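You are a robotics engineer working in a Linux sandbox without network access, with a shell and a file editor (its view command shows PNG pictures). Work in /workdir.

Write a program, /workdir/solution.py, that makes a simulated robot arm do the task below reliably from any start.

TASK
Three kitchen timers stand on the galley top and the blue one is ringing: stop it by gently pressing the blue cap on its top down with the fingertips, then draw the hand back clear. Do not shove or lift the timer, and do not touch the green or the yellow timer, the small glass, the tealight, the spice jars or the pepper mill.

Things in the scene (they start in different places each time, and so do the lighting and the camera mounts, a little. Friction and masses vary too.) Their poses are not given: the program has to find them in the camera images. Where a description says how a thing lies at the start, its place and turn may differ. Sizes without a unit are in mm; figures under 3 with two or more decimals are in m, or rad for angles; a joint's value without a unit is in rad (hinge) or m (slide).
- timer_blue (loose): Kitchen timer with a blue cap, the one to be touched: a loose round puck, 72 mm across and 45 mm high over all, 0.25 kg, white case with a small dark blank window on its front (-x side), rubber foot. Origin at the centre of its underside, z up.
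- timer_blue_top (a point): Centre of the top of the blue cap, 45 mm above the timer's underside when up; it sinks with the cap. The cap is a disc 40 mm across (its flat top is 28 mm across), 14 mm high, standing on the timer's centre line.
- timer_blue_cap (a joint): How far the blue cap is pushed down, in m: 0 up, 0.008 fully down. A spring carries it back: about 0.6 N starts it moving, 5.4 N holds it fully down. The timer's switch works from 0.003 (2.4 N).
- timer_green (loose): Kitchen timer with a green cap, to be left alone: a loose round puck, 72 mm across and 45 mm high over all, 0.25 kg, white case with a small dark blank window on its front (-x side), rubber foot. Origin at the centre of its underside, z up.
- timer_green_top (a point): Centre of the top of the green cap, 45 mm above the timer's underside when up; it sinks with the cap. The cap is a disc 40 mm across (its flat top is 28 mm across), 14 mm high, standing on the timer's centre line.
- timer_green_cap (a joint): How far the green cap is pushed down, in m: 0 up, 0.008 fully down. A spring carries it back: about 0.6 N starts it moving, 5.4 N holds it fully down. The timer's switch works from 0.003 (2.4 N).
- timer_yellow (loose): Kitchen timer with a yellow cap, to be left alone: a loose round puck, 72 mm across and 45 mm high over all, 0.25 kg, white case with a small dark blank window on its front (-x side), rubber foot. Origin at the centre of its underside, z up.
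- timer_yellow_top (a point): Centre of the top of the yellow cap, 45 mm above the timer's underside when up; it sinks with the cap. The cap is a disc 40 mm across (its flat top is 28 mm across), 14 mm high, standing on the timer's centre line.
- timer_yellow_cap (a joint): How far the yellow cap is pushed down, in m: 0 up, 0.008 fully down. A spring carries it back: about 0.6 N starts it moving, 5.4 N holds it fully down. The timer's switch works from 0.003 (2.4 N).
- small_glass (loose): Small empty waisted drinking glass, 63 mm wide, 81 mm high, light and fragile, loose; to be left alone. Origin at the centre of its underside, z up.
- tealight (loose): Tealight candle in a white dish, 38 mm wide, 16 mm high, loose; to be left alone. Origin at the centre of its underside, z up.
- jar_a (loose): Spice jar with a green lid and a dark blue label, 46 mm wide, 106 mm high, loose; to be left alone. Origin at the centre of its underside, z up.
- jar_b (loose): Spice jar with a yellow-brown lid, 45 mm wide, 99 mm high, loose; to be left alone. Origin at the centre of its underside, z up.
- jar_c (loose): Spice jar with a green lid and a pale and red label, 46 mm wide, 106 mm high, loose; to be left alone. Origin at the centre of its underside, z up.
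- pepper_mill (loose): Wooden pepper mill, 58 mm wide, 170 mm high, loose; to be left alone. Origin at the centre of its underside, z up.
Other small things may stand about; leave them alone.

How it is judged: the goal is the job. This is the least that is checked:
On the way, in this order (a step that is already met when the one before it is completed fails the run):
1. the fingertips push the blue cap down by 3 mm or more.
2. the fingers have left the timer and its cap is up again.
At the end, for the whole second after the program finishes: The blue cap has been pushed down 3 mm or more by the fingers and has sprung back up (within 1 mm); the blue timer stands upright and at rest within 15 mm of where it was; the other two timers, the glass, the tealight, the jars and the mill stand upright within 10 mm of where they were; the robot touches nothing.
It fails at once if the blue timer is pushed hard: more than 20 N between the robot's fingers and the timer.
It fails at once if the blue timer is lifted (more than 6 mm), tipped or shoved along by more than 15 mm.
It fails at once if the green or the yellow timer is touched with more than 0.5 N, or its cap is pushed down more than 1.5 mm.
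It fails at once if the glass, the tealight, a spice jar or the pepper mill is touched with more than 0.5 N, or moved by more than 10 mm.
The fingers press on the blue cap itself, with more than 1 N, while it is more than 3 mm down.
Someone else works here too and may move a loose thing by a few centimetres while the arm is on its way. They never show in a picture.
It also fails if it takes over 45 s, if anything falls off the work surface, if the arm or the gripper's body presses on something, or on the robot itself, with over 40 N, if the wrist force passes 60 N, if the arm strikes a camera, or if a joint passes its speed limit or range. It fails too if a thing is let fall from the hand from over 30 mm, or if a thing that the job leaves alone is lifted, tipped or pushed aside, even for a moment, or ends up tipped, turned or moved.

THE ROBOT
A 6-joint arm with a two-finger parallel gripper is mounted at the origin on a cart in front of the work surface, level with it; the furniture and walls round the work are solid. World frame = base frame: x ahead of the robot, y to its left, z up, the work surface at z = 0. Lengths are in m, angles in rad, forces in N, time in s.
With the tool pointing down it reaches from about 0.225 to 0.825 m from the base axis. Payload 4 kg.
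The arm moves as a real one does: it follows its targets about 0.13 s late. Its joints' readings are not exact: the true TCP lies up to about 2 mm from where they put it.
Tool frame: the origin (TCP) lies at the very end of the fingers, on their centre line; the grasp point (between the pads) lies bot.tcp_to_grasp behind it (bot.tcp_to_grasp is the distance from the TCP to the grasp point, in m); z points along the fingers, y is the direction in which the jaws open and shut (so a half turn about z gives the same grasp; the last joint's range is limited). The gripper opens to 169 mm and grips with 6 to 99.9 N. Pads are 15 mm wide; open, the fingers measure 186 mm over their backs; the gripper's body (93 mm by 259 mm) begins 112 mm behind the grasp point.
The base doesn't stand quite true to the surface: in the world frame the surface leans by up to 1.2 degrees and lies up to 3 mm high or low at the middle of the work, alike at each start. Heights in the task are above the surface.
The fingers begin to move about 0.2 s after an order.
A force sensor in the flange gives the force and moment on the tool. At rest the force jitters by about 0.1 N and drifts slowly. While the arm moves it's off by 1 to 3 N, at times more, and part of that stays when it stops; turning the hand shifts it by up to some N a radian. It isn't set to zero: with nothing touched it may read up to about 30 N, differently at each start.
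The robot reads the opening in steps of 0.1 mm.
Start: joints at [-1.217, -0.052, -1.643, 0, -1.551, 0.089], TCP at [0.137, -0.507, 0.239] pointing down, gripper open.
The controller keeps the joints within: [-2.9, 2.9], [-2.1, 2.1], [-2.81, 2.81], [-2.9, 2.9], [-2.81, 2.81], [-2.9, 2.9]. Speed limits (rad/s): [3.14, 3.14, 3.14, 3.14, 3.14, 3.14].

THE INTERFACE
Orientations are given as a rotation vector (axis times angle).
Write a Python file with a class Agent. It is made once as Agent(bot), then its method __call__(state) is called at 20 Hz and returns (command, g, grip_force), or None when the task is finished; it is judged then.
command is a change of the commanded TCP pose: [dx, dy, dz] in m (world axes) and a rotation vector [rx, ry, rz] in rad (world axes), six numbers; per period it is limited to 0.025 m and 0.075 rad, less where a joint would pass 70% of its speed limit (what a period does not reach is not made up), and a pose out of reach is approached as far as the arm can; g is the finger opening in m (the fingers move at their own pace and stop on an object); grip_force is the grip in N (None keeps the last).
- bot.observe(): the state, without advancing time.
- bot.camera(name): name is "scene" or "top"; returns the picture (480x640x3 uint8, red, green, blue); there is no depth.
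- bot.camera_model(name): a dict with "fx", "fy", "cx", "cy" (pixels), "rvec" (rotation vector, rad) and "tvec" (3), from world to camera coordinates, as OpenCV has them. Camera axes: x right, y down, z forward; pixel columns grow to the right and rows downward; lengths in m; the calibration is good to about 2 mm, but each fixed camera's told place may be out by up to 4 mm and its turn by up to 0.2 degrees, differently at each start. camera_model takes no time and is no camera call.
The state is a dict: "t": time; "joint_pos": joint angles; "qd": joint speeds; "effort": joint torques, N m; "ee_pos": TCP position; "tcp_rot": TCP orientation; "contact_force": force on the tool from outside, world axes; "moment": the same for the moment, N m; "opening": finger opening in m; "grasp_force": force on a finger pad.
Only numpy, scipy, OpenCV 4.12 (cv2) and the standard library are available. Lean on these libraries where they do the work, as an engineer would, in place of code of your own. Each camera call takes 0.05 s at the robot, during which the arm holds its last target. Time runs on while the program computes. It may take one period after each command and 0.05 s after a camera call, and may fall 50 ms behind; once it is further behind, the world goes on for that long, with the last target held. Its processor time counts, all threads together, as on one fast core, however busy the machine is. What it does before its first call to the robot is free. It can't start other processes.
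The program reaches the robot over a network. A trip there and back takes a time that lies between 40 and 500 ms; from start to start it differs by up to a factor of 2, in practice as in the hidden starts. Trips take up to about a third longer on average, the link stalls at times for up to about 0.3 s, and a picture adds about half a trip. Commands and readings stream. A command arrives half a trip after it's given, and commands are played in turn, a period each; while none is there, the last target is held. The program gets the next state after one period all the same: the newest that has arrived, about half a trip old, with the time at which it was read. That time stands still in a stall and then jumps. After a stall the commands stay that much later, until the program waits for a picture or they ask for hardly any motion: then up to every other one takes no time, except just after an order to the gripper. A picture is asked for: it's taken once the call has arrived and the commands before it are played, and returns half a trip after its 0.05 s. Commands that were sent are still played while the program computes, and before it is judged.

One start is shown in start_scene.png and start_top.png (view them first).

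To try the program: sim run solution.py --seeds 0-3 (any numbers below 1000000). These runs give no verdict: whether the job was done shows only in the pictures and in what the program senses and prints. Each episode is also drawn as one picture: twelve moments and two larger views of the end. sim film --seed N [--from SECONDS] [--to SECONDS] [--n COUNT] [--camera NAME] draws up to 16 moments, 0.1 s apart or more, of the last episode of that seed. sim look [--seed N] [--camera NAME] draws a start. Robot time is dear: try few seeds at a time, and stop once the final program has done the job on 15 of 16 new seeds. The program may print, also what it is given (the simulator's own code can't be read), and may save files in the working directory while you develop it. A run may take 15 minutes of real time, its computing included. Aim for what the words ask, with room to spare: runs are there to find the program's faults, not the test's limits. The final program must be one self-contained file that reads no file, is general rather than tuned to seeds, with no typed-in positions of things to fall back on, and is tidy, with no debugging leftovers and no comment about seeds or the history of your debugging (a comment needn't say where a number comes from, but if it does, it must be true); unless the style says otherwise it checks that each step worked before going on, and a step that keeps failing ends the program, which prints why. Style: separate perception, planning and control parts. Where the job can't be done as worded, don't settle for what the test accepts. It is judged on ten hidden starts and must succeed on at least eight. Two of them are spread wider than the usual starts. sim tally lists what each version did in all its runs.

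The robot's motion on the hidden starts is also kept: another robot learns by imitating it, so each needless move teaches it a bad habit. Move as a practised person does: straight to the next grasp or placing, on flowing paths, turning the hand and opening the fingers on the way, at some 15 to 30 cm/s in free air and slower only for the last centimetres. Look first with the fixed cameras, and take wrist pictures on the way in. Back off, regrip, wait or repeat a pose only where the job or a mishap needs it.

View /workdir/start_scene.png

View /workdir/start_top.png

```bash
cd /workdir; ls -la; sim --help; sim run --help; sim look --help; sim film --help; nproc; python3 -c "import cv2,scipy;print(cv2.__version__,scipy.__version__)"
```

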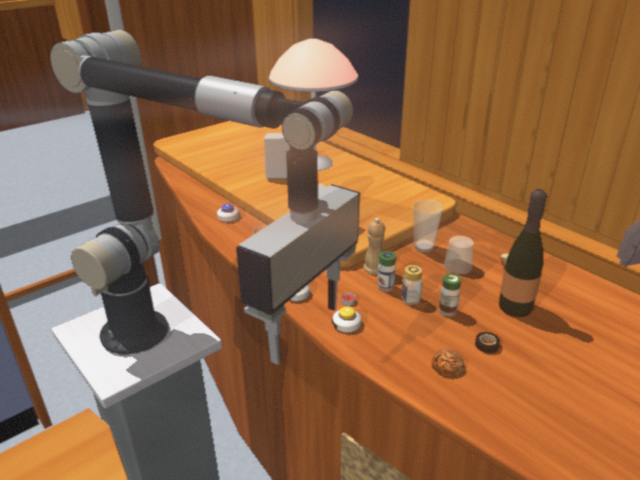

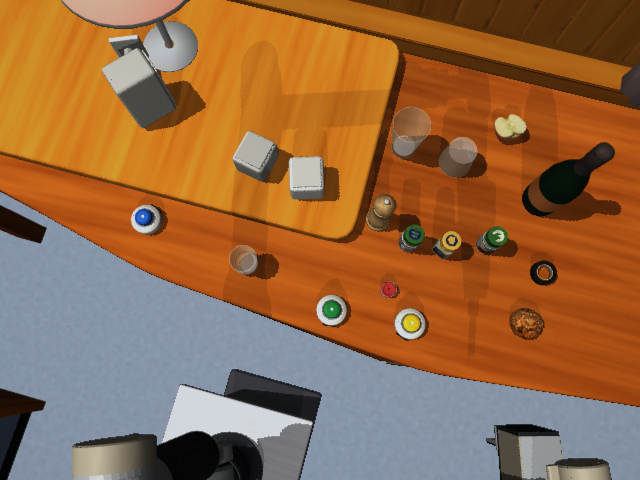

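```text
total 856
drwxr-xr-x  3 agent agent   4096 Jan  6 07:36 .
drwxr-xr-x 23 root  root    4096 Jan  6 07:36 ..
drwxr-xr-x  2 agent agent   4096 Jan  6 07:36 pics
-rw-r--r--  1 agent agent 464069 Jan  1  1970 start_scene.png
-rw-r--r--  1 agent agent 395798 Jan  1  1970 start_top.png
usage: sim [-h] {run,look,film,tally} ...

positional arguments:
  {run,look,film,tally}

options:
  -h, --help            show this help message and exit
usage: sim run [-h] [--seeds SEEDS] [--film] program

positional arguments:
  program

options:
  -h, --help     show this help message and exit
  --seeds SEEDS
  --film
usage: sim look [-h] [--seed SEED] [--camera CAMERA]

options:
  -h, --help       show this help message and exit
  --seed SEED
  --camera CAMERA
usage: sim film [-h] [--seed SEED] [--from START] [--to STOP] [--n N]
                [--camera CAMERA]

options:
  -h, --help       show this help message and exit
  --seed SEED
  --from START
  --to STOP
  --n N
  --camera CAMERA
4
4.12.0 1.16.1
```

```bash
cd /workdir; mkdir -p d; for s in 0 1 2 3 4 5 6 7 8 9 10 11; do sim look --seed $s --camera top; done; ls pics
```

```bash
cd /workdir; cat > probe.py <<'E'
import numpy as np, cv2, pickle, os, time
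class Agent:
    def __init__(s,bot):
        s.bot=bot
        print([a for a in dir(bot) if not a.startswith('_')], bot.tcp_to_grasp)
        st=bot.observe(); print(st)
        d={}
        for n in ('top','scene'):
            d[n]=(bot.camera(n),bot.camera_model(n)); print(d[n][1], bot.observe()['t'])
        k=len(os.listdir('d'))
        pickle.dump(d,open(f'd/p{k}.pkl','wb'))
    def __call__(s,st):
        print(st['t'])
        return None
E
sim run probe.py --seeds 0-1; ls d
```

```text
picture: /workdir/pics/look_1.png
picture: /workdir/pics/look_2.png
picture: /workdir/pics/look_3.png
picture: /workdir/pics/look_4.png
picture: /workdir/pics/look_5.png
picture: /workdir/pics/look_6.png
picture: /workdir/pics/look_7.png
picture: /workdir/pics/look_8.png
picture: /workdir/pics/look_9.png
picture: /workdir/pics/look_10.png
picture: /workdir/pics/look_11.png
picture: /workdir/pics/look_12.png
look_1.png
look_10.png
look_11.png
look_12.png
look_2.png
look_3.png
look_4.png
look_5.png
look_6.png
look_7.png
look_8.png
look_9.png
```

```text
seed 0: ran (1.64 s)
  peaks (forces smoothed over 0.04 s; joint_speed as a share of its limit): {'wrist_N': 0.04, 'joint_speed': 0.0}
  printed:
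    ['Unreachable', 'camera', 'camera_model', 'observe', 'tcp_to_grasp'] 0.0115
    {'t': 0.0, 'joint_pos': array([-1.21572497, -0.0500355 , -1.64327097,  0.00348092, -1.5525897 ,
            0.0880267 ]), 'qd': array([ 0.00124952, -0.00076814, -0.00172384, -0.00055841, -0.00226765,
           -0.00018838]), 'effort': array([-3.65712328e-02, -2.00718859e+01,  2.67172654e+01, -1.35778236e+00,
            2.25227009e-03,  1.78236907e-02]), 'ee_pos': array([ 0.13919783, -0.50536259,  0.23699902]), 'tcp_rot': array([-2.49319545,  1.90286785,  0.00269316]), 'contact_force': array([  3.27011932,   6.14382399, -10.28188831]), 'moment': array([ 0.20721777, -0.01146954,  0.06007418]), 'grasp_force': 0.0, 'opening': 0.169092}
    {'fx': 564.01172265028, 'fy': 564.01172265028, 'cx': 318.4016636872207, 'cy': 236.64541358957956, 'rvec': array([ 2.32581569, -1.79135088,  0.20614046]), 'tvec': array([-0.18600383,  0.55168677,  1.2414519 ])} 0.1333
    {'fx': 575.2343658005861, 'fy': 575.2343658005861, 'cx': 330.16998559952964, 'cy': 246.52154106541727, 'rvec': array([ 1.9934416 , -0.7709111 ,  0.39107716]), 'tvec': array([-0.46164814,  0.22677282,  1.41823268])} 0.2667
    0.2667
seed 1: ran (1.77 s)
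  peaks (forces smoothed over 0.04 s; joint_speed as a share of its limit): {'wrist_N': 0.04, 'joint_speed': 0.0}
  printed:
    ['Unreachable', 'camera', 'camera_model', 'observe', 'tcp_to_grasp'] 0.0115
    {'t': 0.0, 'joint_pos': array([-1.2157229 , -0.05003361, -1.64327385,  0.00347886, -1.55258912,
            0.08803217]), 'qd': array([-0.00053353,  0.00048879, -0.00134355,  0.0004074 ,  0.00269403,
            0.00206142]), 'effort': array([ -0.02905305, -20.11734832,  26.73442447,  -1.35263369,
             0.04056325,   0.03624118]), 'ee_pos': array([ 0.1391978 , -0.50536171,  0.23699657]), 'tcp_rot': array([-2.49319184,  1.90287174,  0.00270049]), 'contact_force': array([ 0.87586694, -5.95786399, -2.65404302]), 'moment': array([0.02252493, 0.00111679, 0.01986024]), 'grasp_force': 0.0, 'opening': 0.169092}
    {'fx': 564.01172265028, 'fy': 564.01172265028, 'cx': 318.4016636872207, 'cy': 236.64541358957956, 'rvec': array([ 2.30972216, -1.84345524,  0.17915442]), 'tvec': array([-0.17893747,  0.52515231,  1.25246802])} 0.1667
    {'fx': 575.2343658005861, 'fy': 575.2343658005861, 'cx': 330.16998559952964, 'cy': 246.52154106541727, 'rvec': array([ 2.00206621, -0.74988205,  0.4123676 ]), 'tvec': array([-0.47556139,  0.2347003 ,  1.39730211])} 0.4167
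    0.4167
2 run
p0.pkl
p1.pkl
```

```bash
cd /workdir; python3 -c "
import cv2,numpy as np
im=[cv2.imread(f'pics/look_{i}.png') for i in range(1,13)]
print(im[0].shape)
for k in range(2):
  a=im[6*k:6*k+6]
  cv2.imwrite(f'm{k}.png',np.vstack([np.hstack(a[:3]),np.hstack(a[3:])]))
"
```

View /workdir/m0.png

View /workdir/m1.png

```text
(480, 640, 3)
```

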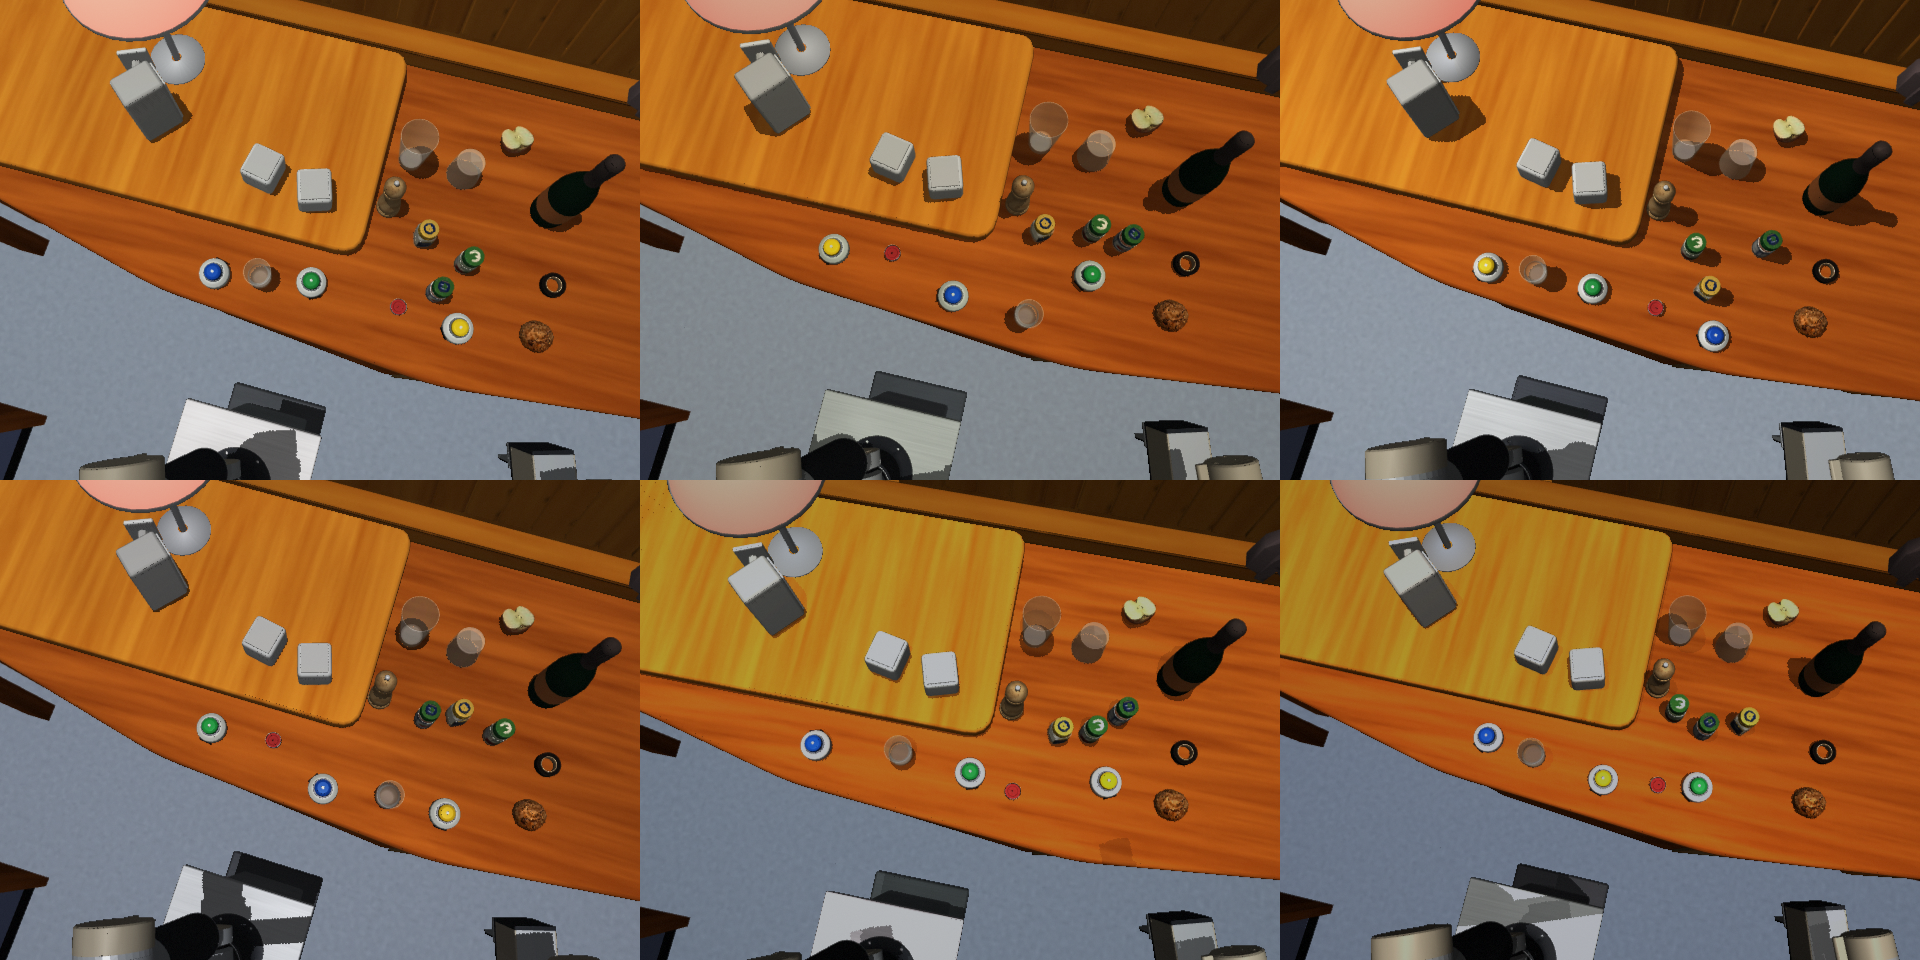

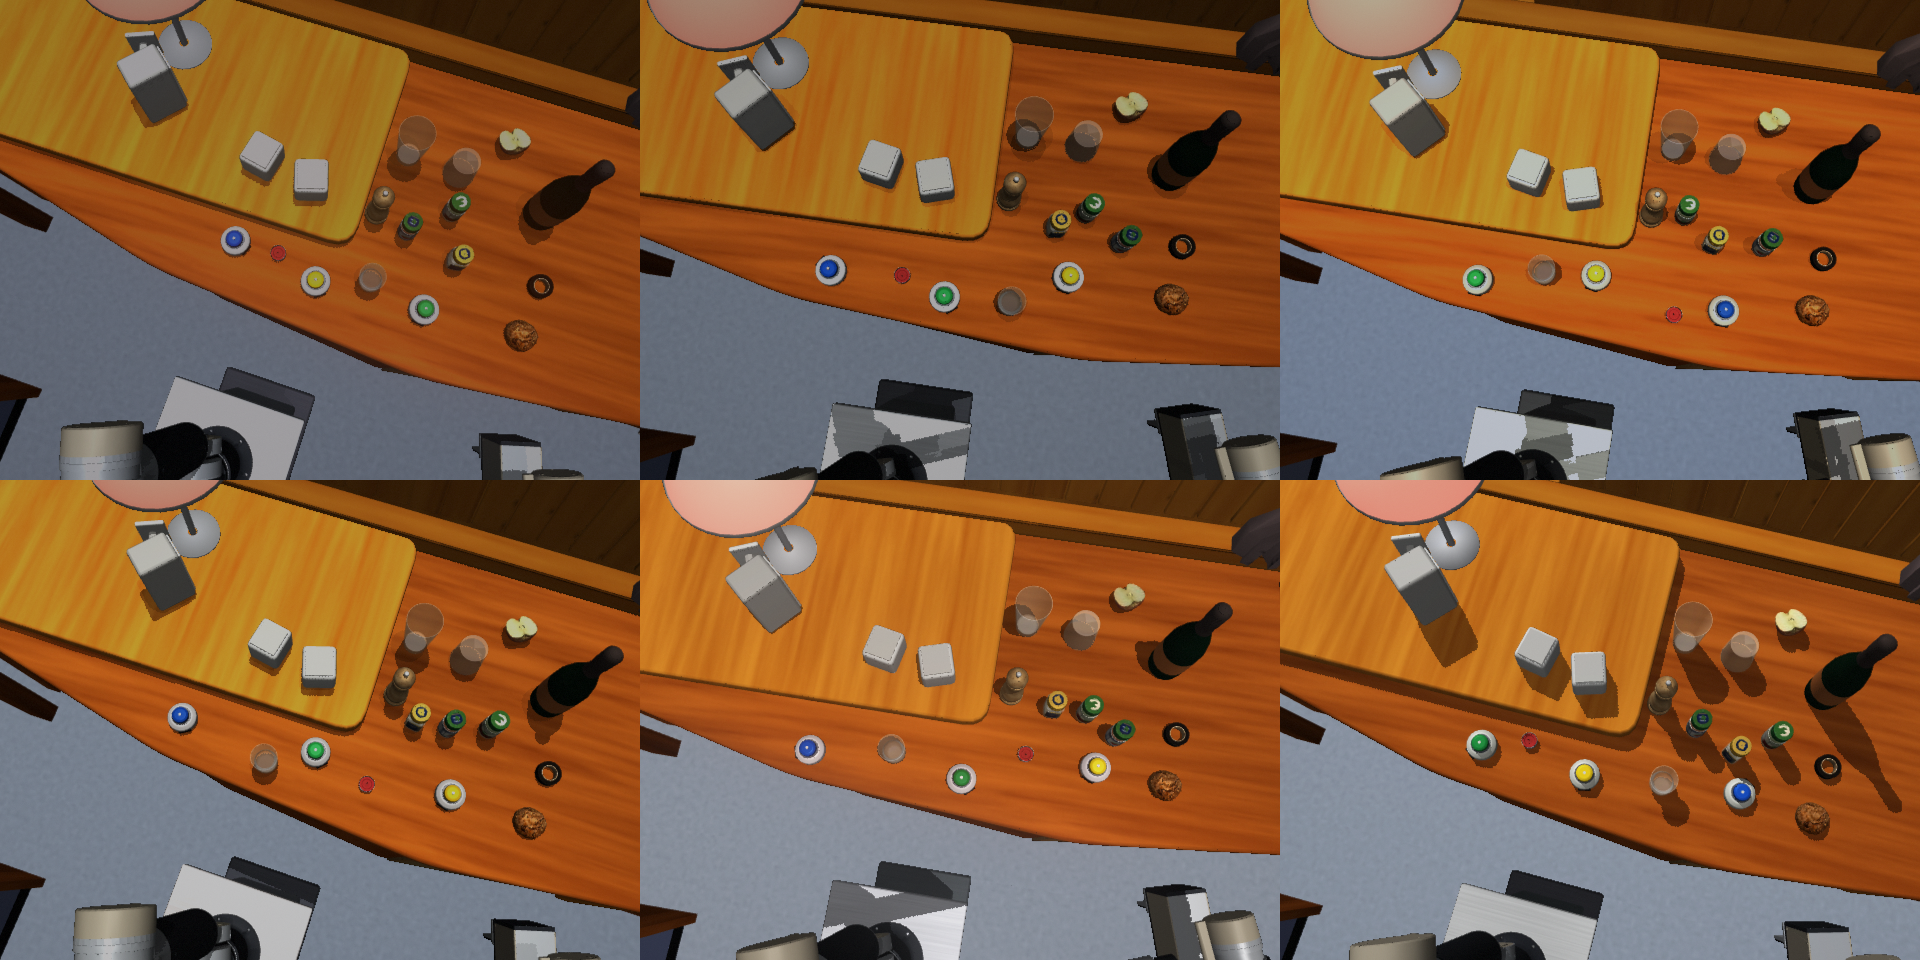

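```bash
cd /workdir; for s in 0 1 2 3 4 5 6 7 8 9 10 11; do sim look --seed $s --camera scene >/dev/null; done; python3 -c "
import cv2,numpy as np,pickle,glob
from scipy.spatial.transform import Rotation as R
print(sorted(glob.glob('d/*')))
d=pickle.load(open(sorted(glob.glob('d/p*'))[0],'rb'))
for n in d:
  m=d[n][1];Rm=R.from_rotvec(m['rvec']).as_matrix();C=-Rm.T@m['tvec'];print(n,C,Rm[2])
m=d['top'][1];Rm=R.from_rotvec(m['rvec']).as_matrix();C=-Rm.T@m['tvec']
for nm,u,v,z in [('blue',213,271,.04),('green',311,281,.04),('yel',459,327,.04),('mill',395,186,.165),('millb',391,205,.0),('bottle',612,165,.3),('botb',550,208,0),('box',315,185,.12),('tall',135,85,.22),('farleft',150,225,.04)]:
  r=Rm.T@np.array([(u-m['cx'])/m['fx'],(v-m['cy'])/m['fy'],1]);print(nm,(C+r*(z-C[2])/r[2]).round(3))
im=[cv2.imread(f'pics/look_{i}.png')[150:400,170:530] for i in range(13,25)]
cv2.imwrite('m0.png',cv2.resize(np.vstack([np.hstack(im[4*k:4*k+4]) for k in range(3)]),None,fx=1.35,fy=1.35,interpolation=cv2.INTER_CUBIC))
a=cv2.imread('pics/look_3.png')[305:365,405:465];b=cv2.imread('pics/look_13.png')
cv2.imwrite('m1.png',np.hstack([cv2.resize(a,(720,720),interpolation=cv2.INTER_NEAREST),cv2.resize(b[180:380,210:410],(720,720),interpolation=cv2.INTER_CUBIC)]))
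"
```

View /workdir/m0.png

View /workdir/m1.png

```text
['d/p0.pkl', 'd/p1.pkl']
top [ 0.2804254  -0.13253287  1.33564785] [ 0.22975653  0.07153694 -0.97061548]
scene [-0.35236752 -1.15071392  0.90973813] [ 0.55107082  0.6561448  -0.51555305]
blue [0.445 0.18  0.04 ]
green [ 0.48  -0.048  0.04 ]
yel [ 0.464 -0.4    0.04 ]
mill [ 0.71  -0.179  0.165]
millb [ 0.72  -0.187  0.   ]
bottle [ 0.809 -0.571  0.3  ]
botb [ 0.811 -0.567  0.   ]
box [ 0.683 -0.004  0.12 ]
tall [0.773 0.426 0.22 ]
farleft [0.513 0.359 0.04 ]
```

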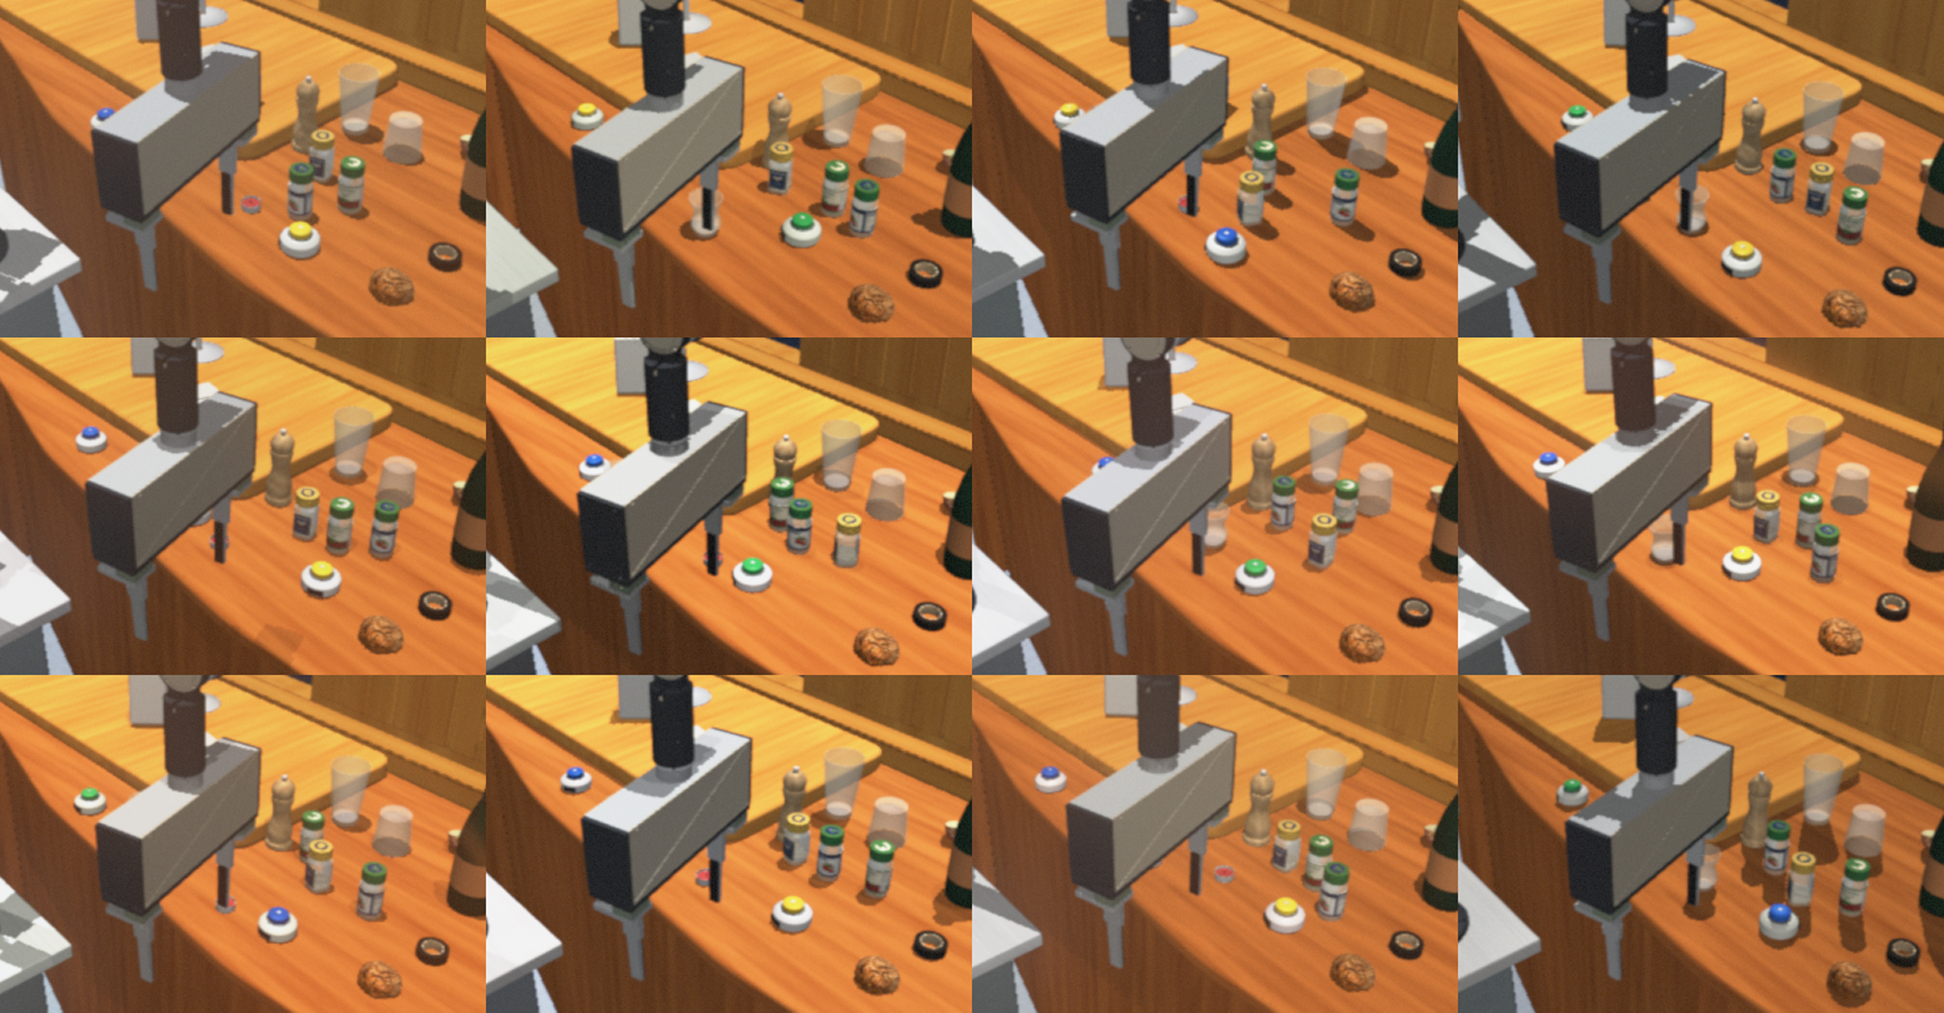

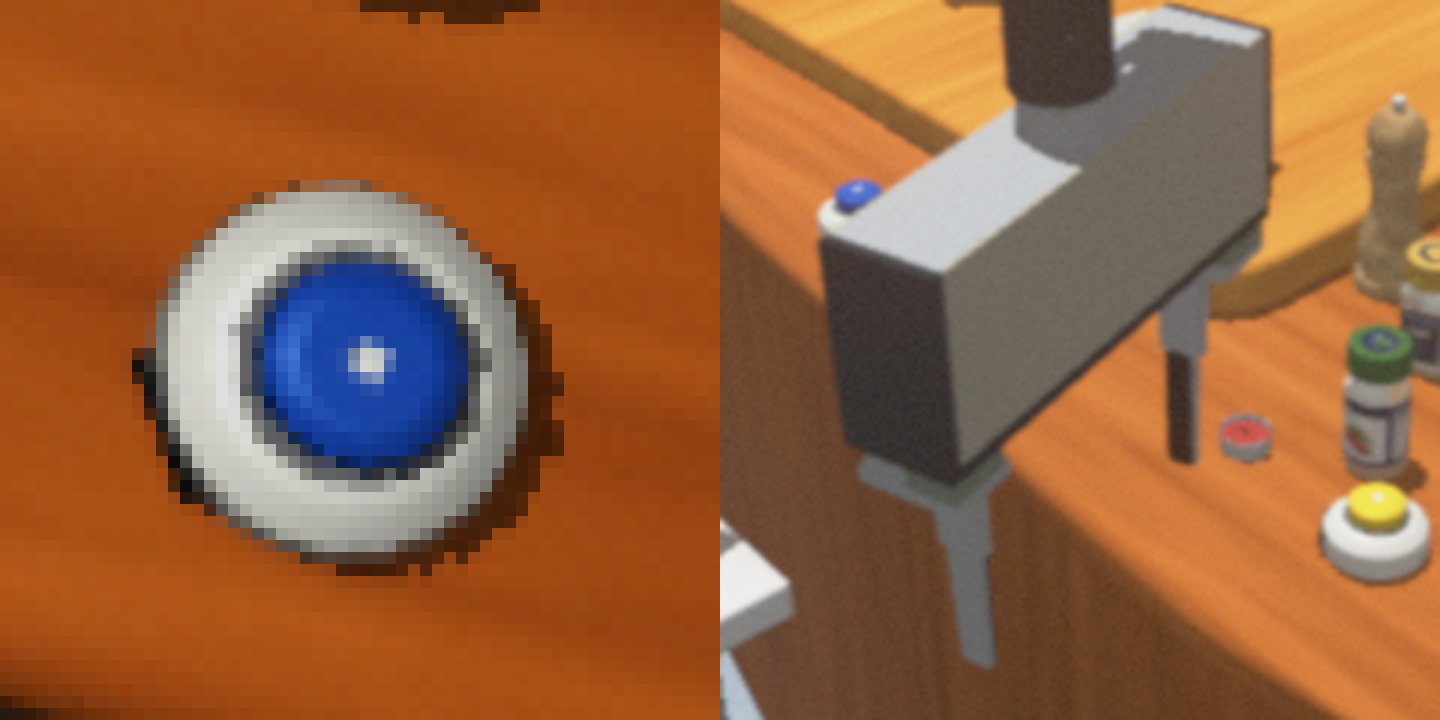

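```bash
cd /workdir; cat > t_hsv.py <<'E'
import cv2,numpy as np
for i in range(1,25):
    im=cv2.imread(f'pics/look_{i}.png'); hsv=cv2.cvtColor(im,cv2.COLOR_BGR2HSV)
    out=[]
    for nm,lo,hi in [('b',(100,110,40),(130,255,255)),('g',(50,90,40),(85,255,255)),('y',(22,120,80),(36,255,255))]:
        m=cv2.inRange(hsv,lo,hi)
        for c in cv2.findContours(m,cv2.RETR_EXTERNAL,cv2.CHAIN_APPROX_NONE)[0]:
            h=cv2.convexHull(c);A=cv2.contourArea(h)
            if not 40<A<400: continue
            mm=np.zeros_like(m);cv2.fillConvexPoly(mm,h,1)
            ring=cv2.dilate(mm,np.ones((9,9),np.uint8))-cv2.dilate(mm,np.ones((3,3),np.uint8))
            w=((hsv[...,1]<70)&(hsv[...,2]>90))[ring>0].mean()
            if w>.2: out.append(f"{nm}{tuple(int(x) for x in h.mean((0,1)))} A{mm.sum()} w{w:.2f} {np.median(hsv[(mm>0)&(m>0)],0).astype(int)}")
    print(i,' | '.join(out))
E
python3 t_hsv.py
```

```text
1 b(211, 271) A245 w0.94 [110 214 158] | g(311, 279) A241 w0.98 [ 67 186 122] | y(459, 328) A263 w0.93 [ 25 220 209]
2 b(312, 294) A253 w1.00 [110 214 157] | g(452, 274) A242 w0.92 [ 66 192 121] | y(191, 246) A242 w0.89 [ 25 224 213]
3 b(434, 336) A253 w0.97 [111 217 162] | g(311, 286) A230 w0.95 [ 67 180 132] | y(204, 265) A217 w0.81 [ 25 210 217]
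4 b(322, 306) A232 w1.00 [110 198 146] | g(209, 245) A223 w0.92 [ 67 188 134] | y(447, 333) A239 w0.94 [ 23 207 194]
5 b(173, 263) A238 w0.89 [110 219 174] | g(330, 290) A236 w0.99 [ 67 189 141] | y(467, 300) A245 w0.93 [ 30 215 183] | y(295, 167) A67 w0.28 [ 22 203 182] | y(235, 140) A253 w0.22 [ 22 203 181]
6 b(205, 254) A226 w0.89 [110 215 169] | g(419, 306) A235 w0.96 [ 67 184 143] | y(322, 297) A233 w0.98 [ 30 198 176]
7 b(233, 237) A209 w0.91 [114 178 146] | g(426, 308) A221 w0.95 [ 62 152 127] | y(314, 277) A224 w0.98 [ 28 197 159]
8 b(188, 267) A244 w0.92 [111 222 150] | g(303, 295) A251 w0.99 [ 68 188 123] | y(430, 275) A236 w0.91 [ 28 211 167]
9 b(444, 308) A240 w0.94 [110 210 152] | g(194, 278) A230 w0.90 [ 66 187 151] | y(316, 272) A228 w0.95 [ 31 204 189]
10 b(179, 234) A209 w0.87 [110 213 155] | g(315, 269) A228 w0.96 [ 67 181 146] | y(452, 312) A231 w0.90 [ 26 212 190]
11 b(167, 267) A223 w0.90 [113 182 162] | g(321, 297) A219 w1.00 [ 61 143 125] | y(457, 285) A240 w0.92 [ 25 209 223]
12 b(461, 312) A258 w0.83 [110 223 184] | g(198, 261) A237 w0.86 [ 68 192 135] | y(304, 292) A241 w0.94 [ 26 222 223]
13 b(247, 233) A53 w0.49 [113 142 201] | y(392, 320) A176 w0.52 [ 27 168 235]
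14 g(405, 313) A147 w0.53 [ 66 151 164] | g(450, 292) A201 w0.22 [ 62 116  83] | y(244, 230) A89 w0.45 [ 26 172 239]
15 b(357, 325) A164 w0.55 [110 172 196] | g(384, 260) A163 w0.26 [ 59 105  77] | y(240, 231) A92 w0.49 [ 25 170 234]
16 g(411, 269) A148 w0.21 [ 63 110  70] | g(257, 231) A75 w0.47 [ 67 145 181] | y(380, 335) A167 w0.54 [ 25 174 232] | y(438, 281) A74 w0.24 [ 22 147 112]
17 b(236, 219) A55 w0.49 [112 146 215] | y(407, 321) A165 w0.53 [ 28 171 236]
18 b(250, 240) A75 w0.50 [109 176 226] | g(366, 319) A137 w0.55 [ 67 151 213] | g(401, 278) A169 w0.43 [ 62 114  81] | g(388, 260) A182 w0.24 [ 58 110  81] | y(282, 224) A265 w0.22 [ 23 161 242]
19 g(379, 320) A131 w0.55 [ 63 123 191]
20 b(236, 239) A64 w0.49 [112 153 229] | g(440, 293) A67 w0.36 [ 51 103 138] | y(379, 310) A150 w0.53 [ 28 163 244]
21 b(375, 326) A107 w0.48 [113 144 203] | g(235, 237) A73 w0.48 [ 60 121 198]
22 b(236, 222) A71 w0.51 [110 175 210] | g(462, 280) A214 w0.21 [ 60 109  77] | y(397, 320) A163 w0.54 [ 26 169 244] | y(285, 217) A67 w0.23 [ 22 159 245]
23 b(227, 221) A53 w0.49 [113 137 192] | y(402, 321) A168 w0.52 [ 26 171 240]
24 b(408, 326) A174 w0.56 [110 173 173] | g(465, 294) A213 w0.22 [ 59 107  74] | g(406, 266) A163 w0.25 [ 63 115  75] | g(253, 231) A80 w0.50 [ 68 143 132]
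```

```bash
cd /workdir; cat > solution.py <<'E'
"""Stop the ringing timer: press its blue cap with the closed fingertips, then draw back.

The fixed cameras find the caps, the hand sweeps to a point just above the blue one, one more
picture shows whether it has been moved meanwhile, and the wrist force guides the press.
"""
from collections import namedtuple

import cv2
import numpy as np
from scipy.interpolate import BPoly
from scipy.spatial.transform import Rotation

PERIOD = 0.05
UP = np.array([0.0, 0.0, 1.0])

CAP_TOP = 0.045           # above the surface
CAP_MIDDLE = 0.038        # height of the centre of the cap's outline
CAP_PROFILE = ((0.020, 0.033), (0.020, 0.040), (0.014, 0.045))    # (radius, height)
CAP_PRELOAD = 0.6         # N
CAP_STIFFNESS = 600.0     # N/m
SWITCH_DEPTH = 0.003


class StepFailed(Exception):
    """A step did not work; the message says why."""


# ---------------------------------------------------------------- perception

CAP_COLOURS = {           # HSV bounds
    "blue": ((100, 90, 40), (130, 255, 255)),
    "green": ((50, 80, 40), (85, 255, 255)),
    "yellow": ((21, 110, 80), (36, 255, 255)),
}

Sighting = namedtuple("Sighting", "camera colour ray")


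class Camera:
    """A fixed pinhole camera. A ray is (x/z, y/z, 1) in the camera's axes."""

    def __init__(self, bot, name):
        model = bot.camera_model(name)
        self.name = name
        self.matrix = np.array([[model["fx"], 0, model["cx"]], [0, model["fy"], model["cy"]], [0, 0, 1]])
        self.rvec, self.tvec = np.array(model["rvec"], float), np.array(model["tvec"], float)
        self.rotation = Rotation.from_rotvec(self.rvec).as_matrix()
        self.centre = -self.rotation.T @ self.tvec

    def ray(self, pixel):
        return np.linalg.solve(self.matrix, [*pixel, 1.0])

    def cap_point(self, ray):
        """Where the ray meets the height of a cap on a level surface."""
        direction = self.rotation.T @ ray
        return self.centre + direction * (CAP_MIDDLE - self.centre[2]) / direction[2]

    def cap_area(self, point):
        """Pixels that a cap standing at this point covers."""
        turn = np.linspace(0, 2 * np.pi, 24, endpoint=False)
        rims = np.array([[point[0] + r * np.cos(a), point[1] + r * np.sin(a), z]
                         for r, z in CAP_PROFILE for a in turn])
        pixels, _ = cv2.projectPoints(rims, self.rvec, self.tvec, self.matrix, None)
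        return cv2.contourArea(cv2.convexHull(pixels.astype(np.float32)))


def find_cap(camera, hsv, colour, near=None):
    """Sight a cap: a blob of its colour and size, bordered by the white case. None if unseen."""
    mask = cv2.inRange(hsv, *CAP_COLOURS[colour])
    best, best_score = None, 0.0
    for contour in cv2.findContours(mask, cv2.RETR_EXTERNAL, cv2.CHAIN_APPROX_SIMPLE)[0]:
        x, y, w, h = cv2.boundingRect(contour)
        if min(w, h) < 6 or max(w, h) > 30:
            continue
        x0, y0 = max(x - 5, 0), max(y - 5, 0)
        patch = hsv[y0:y + h + 5, x0:x + w + 5]
        blob = np.zeros(patch.shape[:2], np.uint8)
        cv2.fillConvexPoly(blob, cv2.convexHull(contour - (x0, y0)), 1)
        ray = camera.ray(np.argwhere(blob).mean(axis=0)[::-1] + (x0, y0))
        point = camera.cap_point(ray)
        if near is not None and np.linalg.norm(point[:2] - near[:2]) > 0.09:
            continue
        size = blob.sum() / camera.cap_area(point)
        border = cv2.dilate(blob, np.ones((9, 9), np.uint8)) > cv2.dilate(blob, np.ones((3, 3), np.uint8))
        white = np.mean((patch[border, 1] < 80) & (patch[border, 2] > 70))
        score = white * min(size, 1 / size)
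        if 0.65 < size < 1.5 and white > 0.3 and score > best_score:
            best, best_score = Sighting(camera, colour, ray), score
    return best


def fit_caps(sightings):
    """Least-squares cap positions from (label, sighting) pairs; one position per label.

    The cameras' mounting errors and the surface's height and lean are fitted along with them,
    held near zero by their tolerances. Returns the cap tops by label, and the misfit.
    """
    shift, turn, height, lean, pixel_noise = 0.002, 0.002, 0.003, 0.012, 0.5
    cameras = sorted({s.camera.name for _, s in sightings})
    labels = sorted({label for label, _ in sightings})
    spread = np.array([height, lean, lean] + ([shift] * 3 + [turn] * 3) * len(cameras))
    errors, unknowns = len(spread), len(spread) + 2 * len(labels)
    middle = np.mean([s.camera.cap_point(s.ray)[:2] for _, s in sightings], axis=0)

    rows, values = [np.eye(errors, unknowns) / spread[:, None]], [np.zeros(errors)]
    for label, (camera, _, ray) in sightings:
        point = camera.cap_point(ray)
        local = camera.rotation @ point + camera.tvec
        motion = np.zeros((3, unknowns))      # of the point in camera axes, per unknown
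        motion[:, :3] = np.outer(camera.rotation[:, 2], [1, *(point[:2] - middle)])
        at = 3 + 6 * cameras.index(camera.name)
        motion[:, at:at + 6] = np.hstack([np.eye(3), np.cross(np.eye(3), local).T])
        at = errors + 2 * labels.index(label)
        motion[:, at:at + 2] = camera.rotation[:, :2]
        across = np.c_[np.eye(2), -ray[:2]] * camera.matrix[0, 0] / (local[2] * pixel_noise)
        rows.append(across @ motion)
        values.append(across @ camera.rotation[:, :2] @ point[:2])
    rows, values = np.vstack(rows), np.concatenate(values)
    fit = np.linalg.lstsq(rows, values, rcond=None)[0]

    tops = {label: np.array([*xy, CAP_TOP + fit[:3] @ [1, *(xy - middle)]])
            for label, xy in zip(labels, fit[errors:].reshape(-1, 2))}
    return tops, np.sum((rows @ fit - values) ** 2)


class CapTracker:
    """Keeps the position of the blue cap's top; the other two caps tie the cameras together."""

    MOVE_PENALTY = 10.0   # misfit that taking a timer as moved has to explain

    def __init__(self, bot):
        self.bot = bot
        self.top, self.scene = Camera(bot, "top"), Camera(bot, "scene")
        self.first = []
        self.caps = {}

    @property
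    def blue(self):
        return self.caps["blue"]

    def _look(self, camera, expected):
        hsv = cv2.cvtColor(self.bot.camera(camera.name), cv2.COLOR_RGB2HSV)
        found = (find_cap(camera, hsv, colour, near) for colour, near in expected.items())
        return [s for s in found if s is not None]

    def survey(self):
        """Find the timers with both cameras. False if the blue one is not seen."""
        seen = self._look(self.top, dict.fromkeys(CAP_COLOURS))
        expected = {"blue": None, **{s.colour: self.top.cap_point(s.ray) for s in seen}}
        seen += self._look(self.scene, expected)
        if not any(s.colour == "blue" for s in seen):
            return False
        self.first = [(s.colour, s) for s in seen]
        self.caps, _ = fit_caps(self.first)
        return True

    def update(self):
        """Look under the hand from the side, allowing that one timer has been moved since the survey."""
        seen = self._look(self.scene, self.caps)
        options = []
        for moved in [None] + [s.colour for s in seen]:
            tops, misfit = fit_caps(self.first + [("moved" if s.colour == moved else s.colour, s) for s in seen])
            if moved:
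                tops[moved] = tops.pop("moved")
                misfit += self.MOVE_PENALTY
            options.append((misfit, tops))
        self.caps = min(options, key=lambda option: option[0])[1]
        return any(s.colour == "blue" for s in seen)


# ------------------------------------------------------------------ planning

TRAVEL_SPEED = 0.28
ACCELERATION = 0.7
LOOK_GAP = 0.05           # fingertips above the cap for the last picture
FEEL_GAP = 0.012          # from here down the hand feels its way
PASSING_HEIGHT = 0.20     # the sweep bends down from here, above the jars and the glass


def pressing_orientation(current):
    """Fingers straight down, the gripper's long side across the counter's depth, clear of the tall things behind."""
    options = [Rotation.from_matrix(np.array([[0, s, 0], [s, 0, 0], [0, 0, -1.0]]).T) for s in (1, -1)]
    options = [Rotation.from_matrix(np.diag([-s, s, -1.0])) for s in (1, -1)]
    return min(options, key=lambda option: (option * current.inv()).magnitude())


def timed_curve(controls, speed, end_speed=0.0):
    """Points along a Bezier curve, one a period, from rest up to speed and down to end_speed."""
    curve = BPoly(np.array(controls)[:, None, :], [0, 1])(np.linspace(0, 1, 200))
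    along = np.r_[0, np.cumsum(np.linalg.norm(np.diff(curve, axis=0), axis=1))]
    pace = np.sqrt(np.minimum(speed ** 2, np.minimum(
        2 * ACCELERATION * along, end_speed ** 2 + 2 * ACCELERATION * (along[-1] - along))))
    time = np.r_[0, np.cumsum(2 * np.diff(along) / (pace[1:] + pace[:-1]))]
    ticks = np.linspace(0, time[-1], int(np.ceil(time[-1] / PERIOD)) + 1)[1:]
    return np.column_stack([np.interp(ticks, time, axis) for axis in curve.T])


def plan_sweep(start, cap):
    """One arc over the other things that comes down on the cap from above."""
    above = np.array([cap[0], cap[1], PASSING_HEIGHT])
    return timed_curve([start, (start + 3 * above) / 4, above, cap + LOOK_GAP * UP], TRAVEL_SPEED, 0.05)


def plan_descent(start, cap):
    """Take up any sideways error first, and end going straight down."""
    end = cap + FEEL_GAP * UP
    return timed_curve([start, np.array([*end[:2], (start[2] + end[2]) / 2]), end], 0.12, 0.02)


def plan_withdrawal(start):
    """Straight up off the cap, bending back towards the robot."""
    back = -0.06 * np.array([*start[:2], 0]) / np.linalg.norm(start[:2])
    return timed_curve([start, start + 0.11 * UP, start + 0.13 * UP + back], 0.2)


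# ------------------------------------------------------------------- control

class Agent:
    """Runs the job as a generator that yields one command a period."""

    def __init__(self, bot):
        self.tracker = CapTracker(bot)
        self.state = bot.observe()
        self.position = np.array(self.state["ee_pos"], float)
        self.orientation = Rotation.from_rotvec(self.state["tcp_rot"])
        self.steps = self.job()

    def __call__(self, state):
        self.state = state
        try:
            return next(self.steps, None)
        except StepFailed as failure:
            print(f"Stopped: {failure}")
            return None

    def command(self, position, turn=np.zeros(3)):
        step, self.position = position - self.position, position
        return np.r_[step, turn], 0.0, 10.0

    def follow(self, points, orientation=None):
        turn = np.zeros(3) if orientation is None else (orientation * self.orientation.inv()).as_rotvec()
        phase = np.minimum(np.arange(len(points) + 1) / (0.85 * len(points)), 1)
        for point, share in zip(points, np.diff(phase ** 2 * (3 - 2 * phase))):
            yield self.command(point, share * turn)
        if orientation is not None:
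            self.orientation = orientation

    def job(self):
        self.tracker.survey()
        print(self.tracker.caps)
        yield from self.follow(plan_sweep(self.position, self.tracker.blue), pressing_orientation(self.orientation))
        print(self.tracker.update(), self.tracker.caps)
        yield from self.follow(plan_descent(self.position, self.tracker.blue))
        f=[]
        for i in range(60):
            f.append(self.state['contact_force'][2])
            if i>8 and f[-1]-np.median(f[5:9])>2.5: break
            yield self.command(self.position-0.0005*UP)
        for i in range(12): yield self.command(self.position)
        yield from self.follow(plan_withdrawal(self.position))
        for i in range(8): yield self.command(self.position)
        print(self.tracker.update(), self.tracker.caps)
E
cat > tail.py <<'E'

import pickle, os, time as _t
_A=Agent
class _Bot:
    def __init__(s,b): s.b=b; s.pics=[]
    def __getattr__(s,n): return getattr(s.b,n)
    def camera(s,n):
        im=s.b.camera(n); s.pics.append((n,s.b.observe()['t'],im,s.b.camera_model(n))); return im
class Agent(_A):
    def __init__(s,bot):
        s._b=_Bot(bot); s._log=[]; super().__init__(s._b)
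    def __call__(s,st):
        r=super().__call__(st)
        s._log.append(dict(st,cmd=np.array(s.position if hasattr(s,'position') else s.arm.position)))
        if r is None:
            f='d/r%d_%d.pkl'%(_t.time(),abs(s._log[0]['contact_force'][0])*1e4)
            pickle.dump((s._log,s._b.pics),open(f,'wb')); print(f)
        return r
E
cat > go.sh <<'E'
cat solution.py tail.py > dev.py; sim run dev.py --seeds $1
E
cat > t_det.py <<'E'
import pickle,glob,cv2,numpy as np,solution as S
for f in sorted(glob.glob('d/p*')):
    d=pickle.load(open(f,'rb'))
    class B:
        def camera(s,n): return d[n][0]
        def camera_model(s,n): return d[n][1]
    t=S.CapTracker(B()); print(t.survey(),[(l,s.camera.name,s.camera.cap_point(s.ray).round(4)) for l,s in t.first],t.caps); print(t.update(),t.caps)
print(S.pressing_orientation(S.Rotation.from_rotvec([-2.493,1.903,0])).as_matrix(),S.Rotation.from_rotvec([-2.493,1.903,0]).as_matrix())
E
python3 t_det.py
```

```text
True [('blue', 'top', array([0.4436, 0.1814, 0.038 ])), ('green', 'top', array([ 0.4818, -0.0469,  0.038 ])), ('yellow', 'top', array([ 0.4638, -0.4015,  0.038 ])), ('blue', 'scene', array([0.4481, 0.1957, 0.038 ])), ('yellow', 'scene', array([ 0.4609, -0.4048,  0.038 ]))] {'blue': array([0.44201852, 0.18080898, 0.05000187]), 'green': array([ 0.48113482, -0.04685069,  0.04607826]), 'yellow': array([ 0.46443801, -0.40293514,  0.03997201])}
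True {'blue': array([0.44183457, 0.18070859, 0.05026008]), 'green': array([ 0.48110486, -0.04696239,  0.04613491]), 'yellow': array([ 0.46459662, -0.40320797,  0.03971223])}
True [('blue', 'top', array([ 0.4198, -0.0742,  0.038 ])), ('green', 'top', array([ 0.5368, -0.3765,  0.038 ])), ('yellow', 'top', array([0.4667, 0.2294, 0.038 ])), ('green', 'scene', array([ 0.5384, -0.3849,  0.038 ])), ('yellow', 'scene', array([0.4743, 0.2328, 0.038 ]))] {'blue': array([ 0.42145032, -0.0761887 ,  0.04465005]), 'green': array([ 0.5397661 , -0.37983854,  0.04070558]), 'yellow': array([0.46777854, 0.22668811, 0.04835819])}
False {'blue': array([ 0.42146939, -0.0763091 ,  0.04462684]), 'green': array([ 0.53992811, -0.38006708,  0.04050122]), 'yellow': array([0.46768104, 0.22658196, 0.0485101 ])}
[[ 1.  0.  0.]
 [ 0. -1.  0.]
 [ 0.  0. -1.]] [[ 0.26368135 -0.96460452  0.00320361]
 [-0.96460452 -0.26366741  0.00419684]
 [-0.00320361 -0.00419684 -0.99998606]]
```

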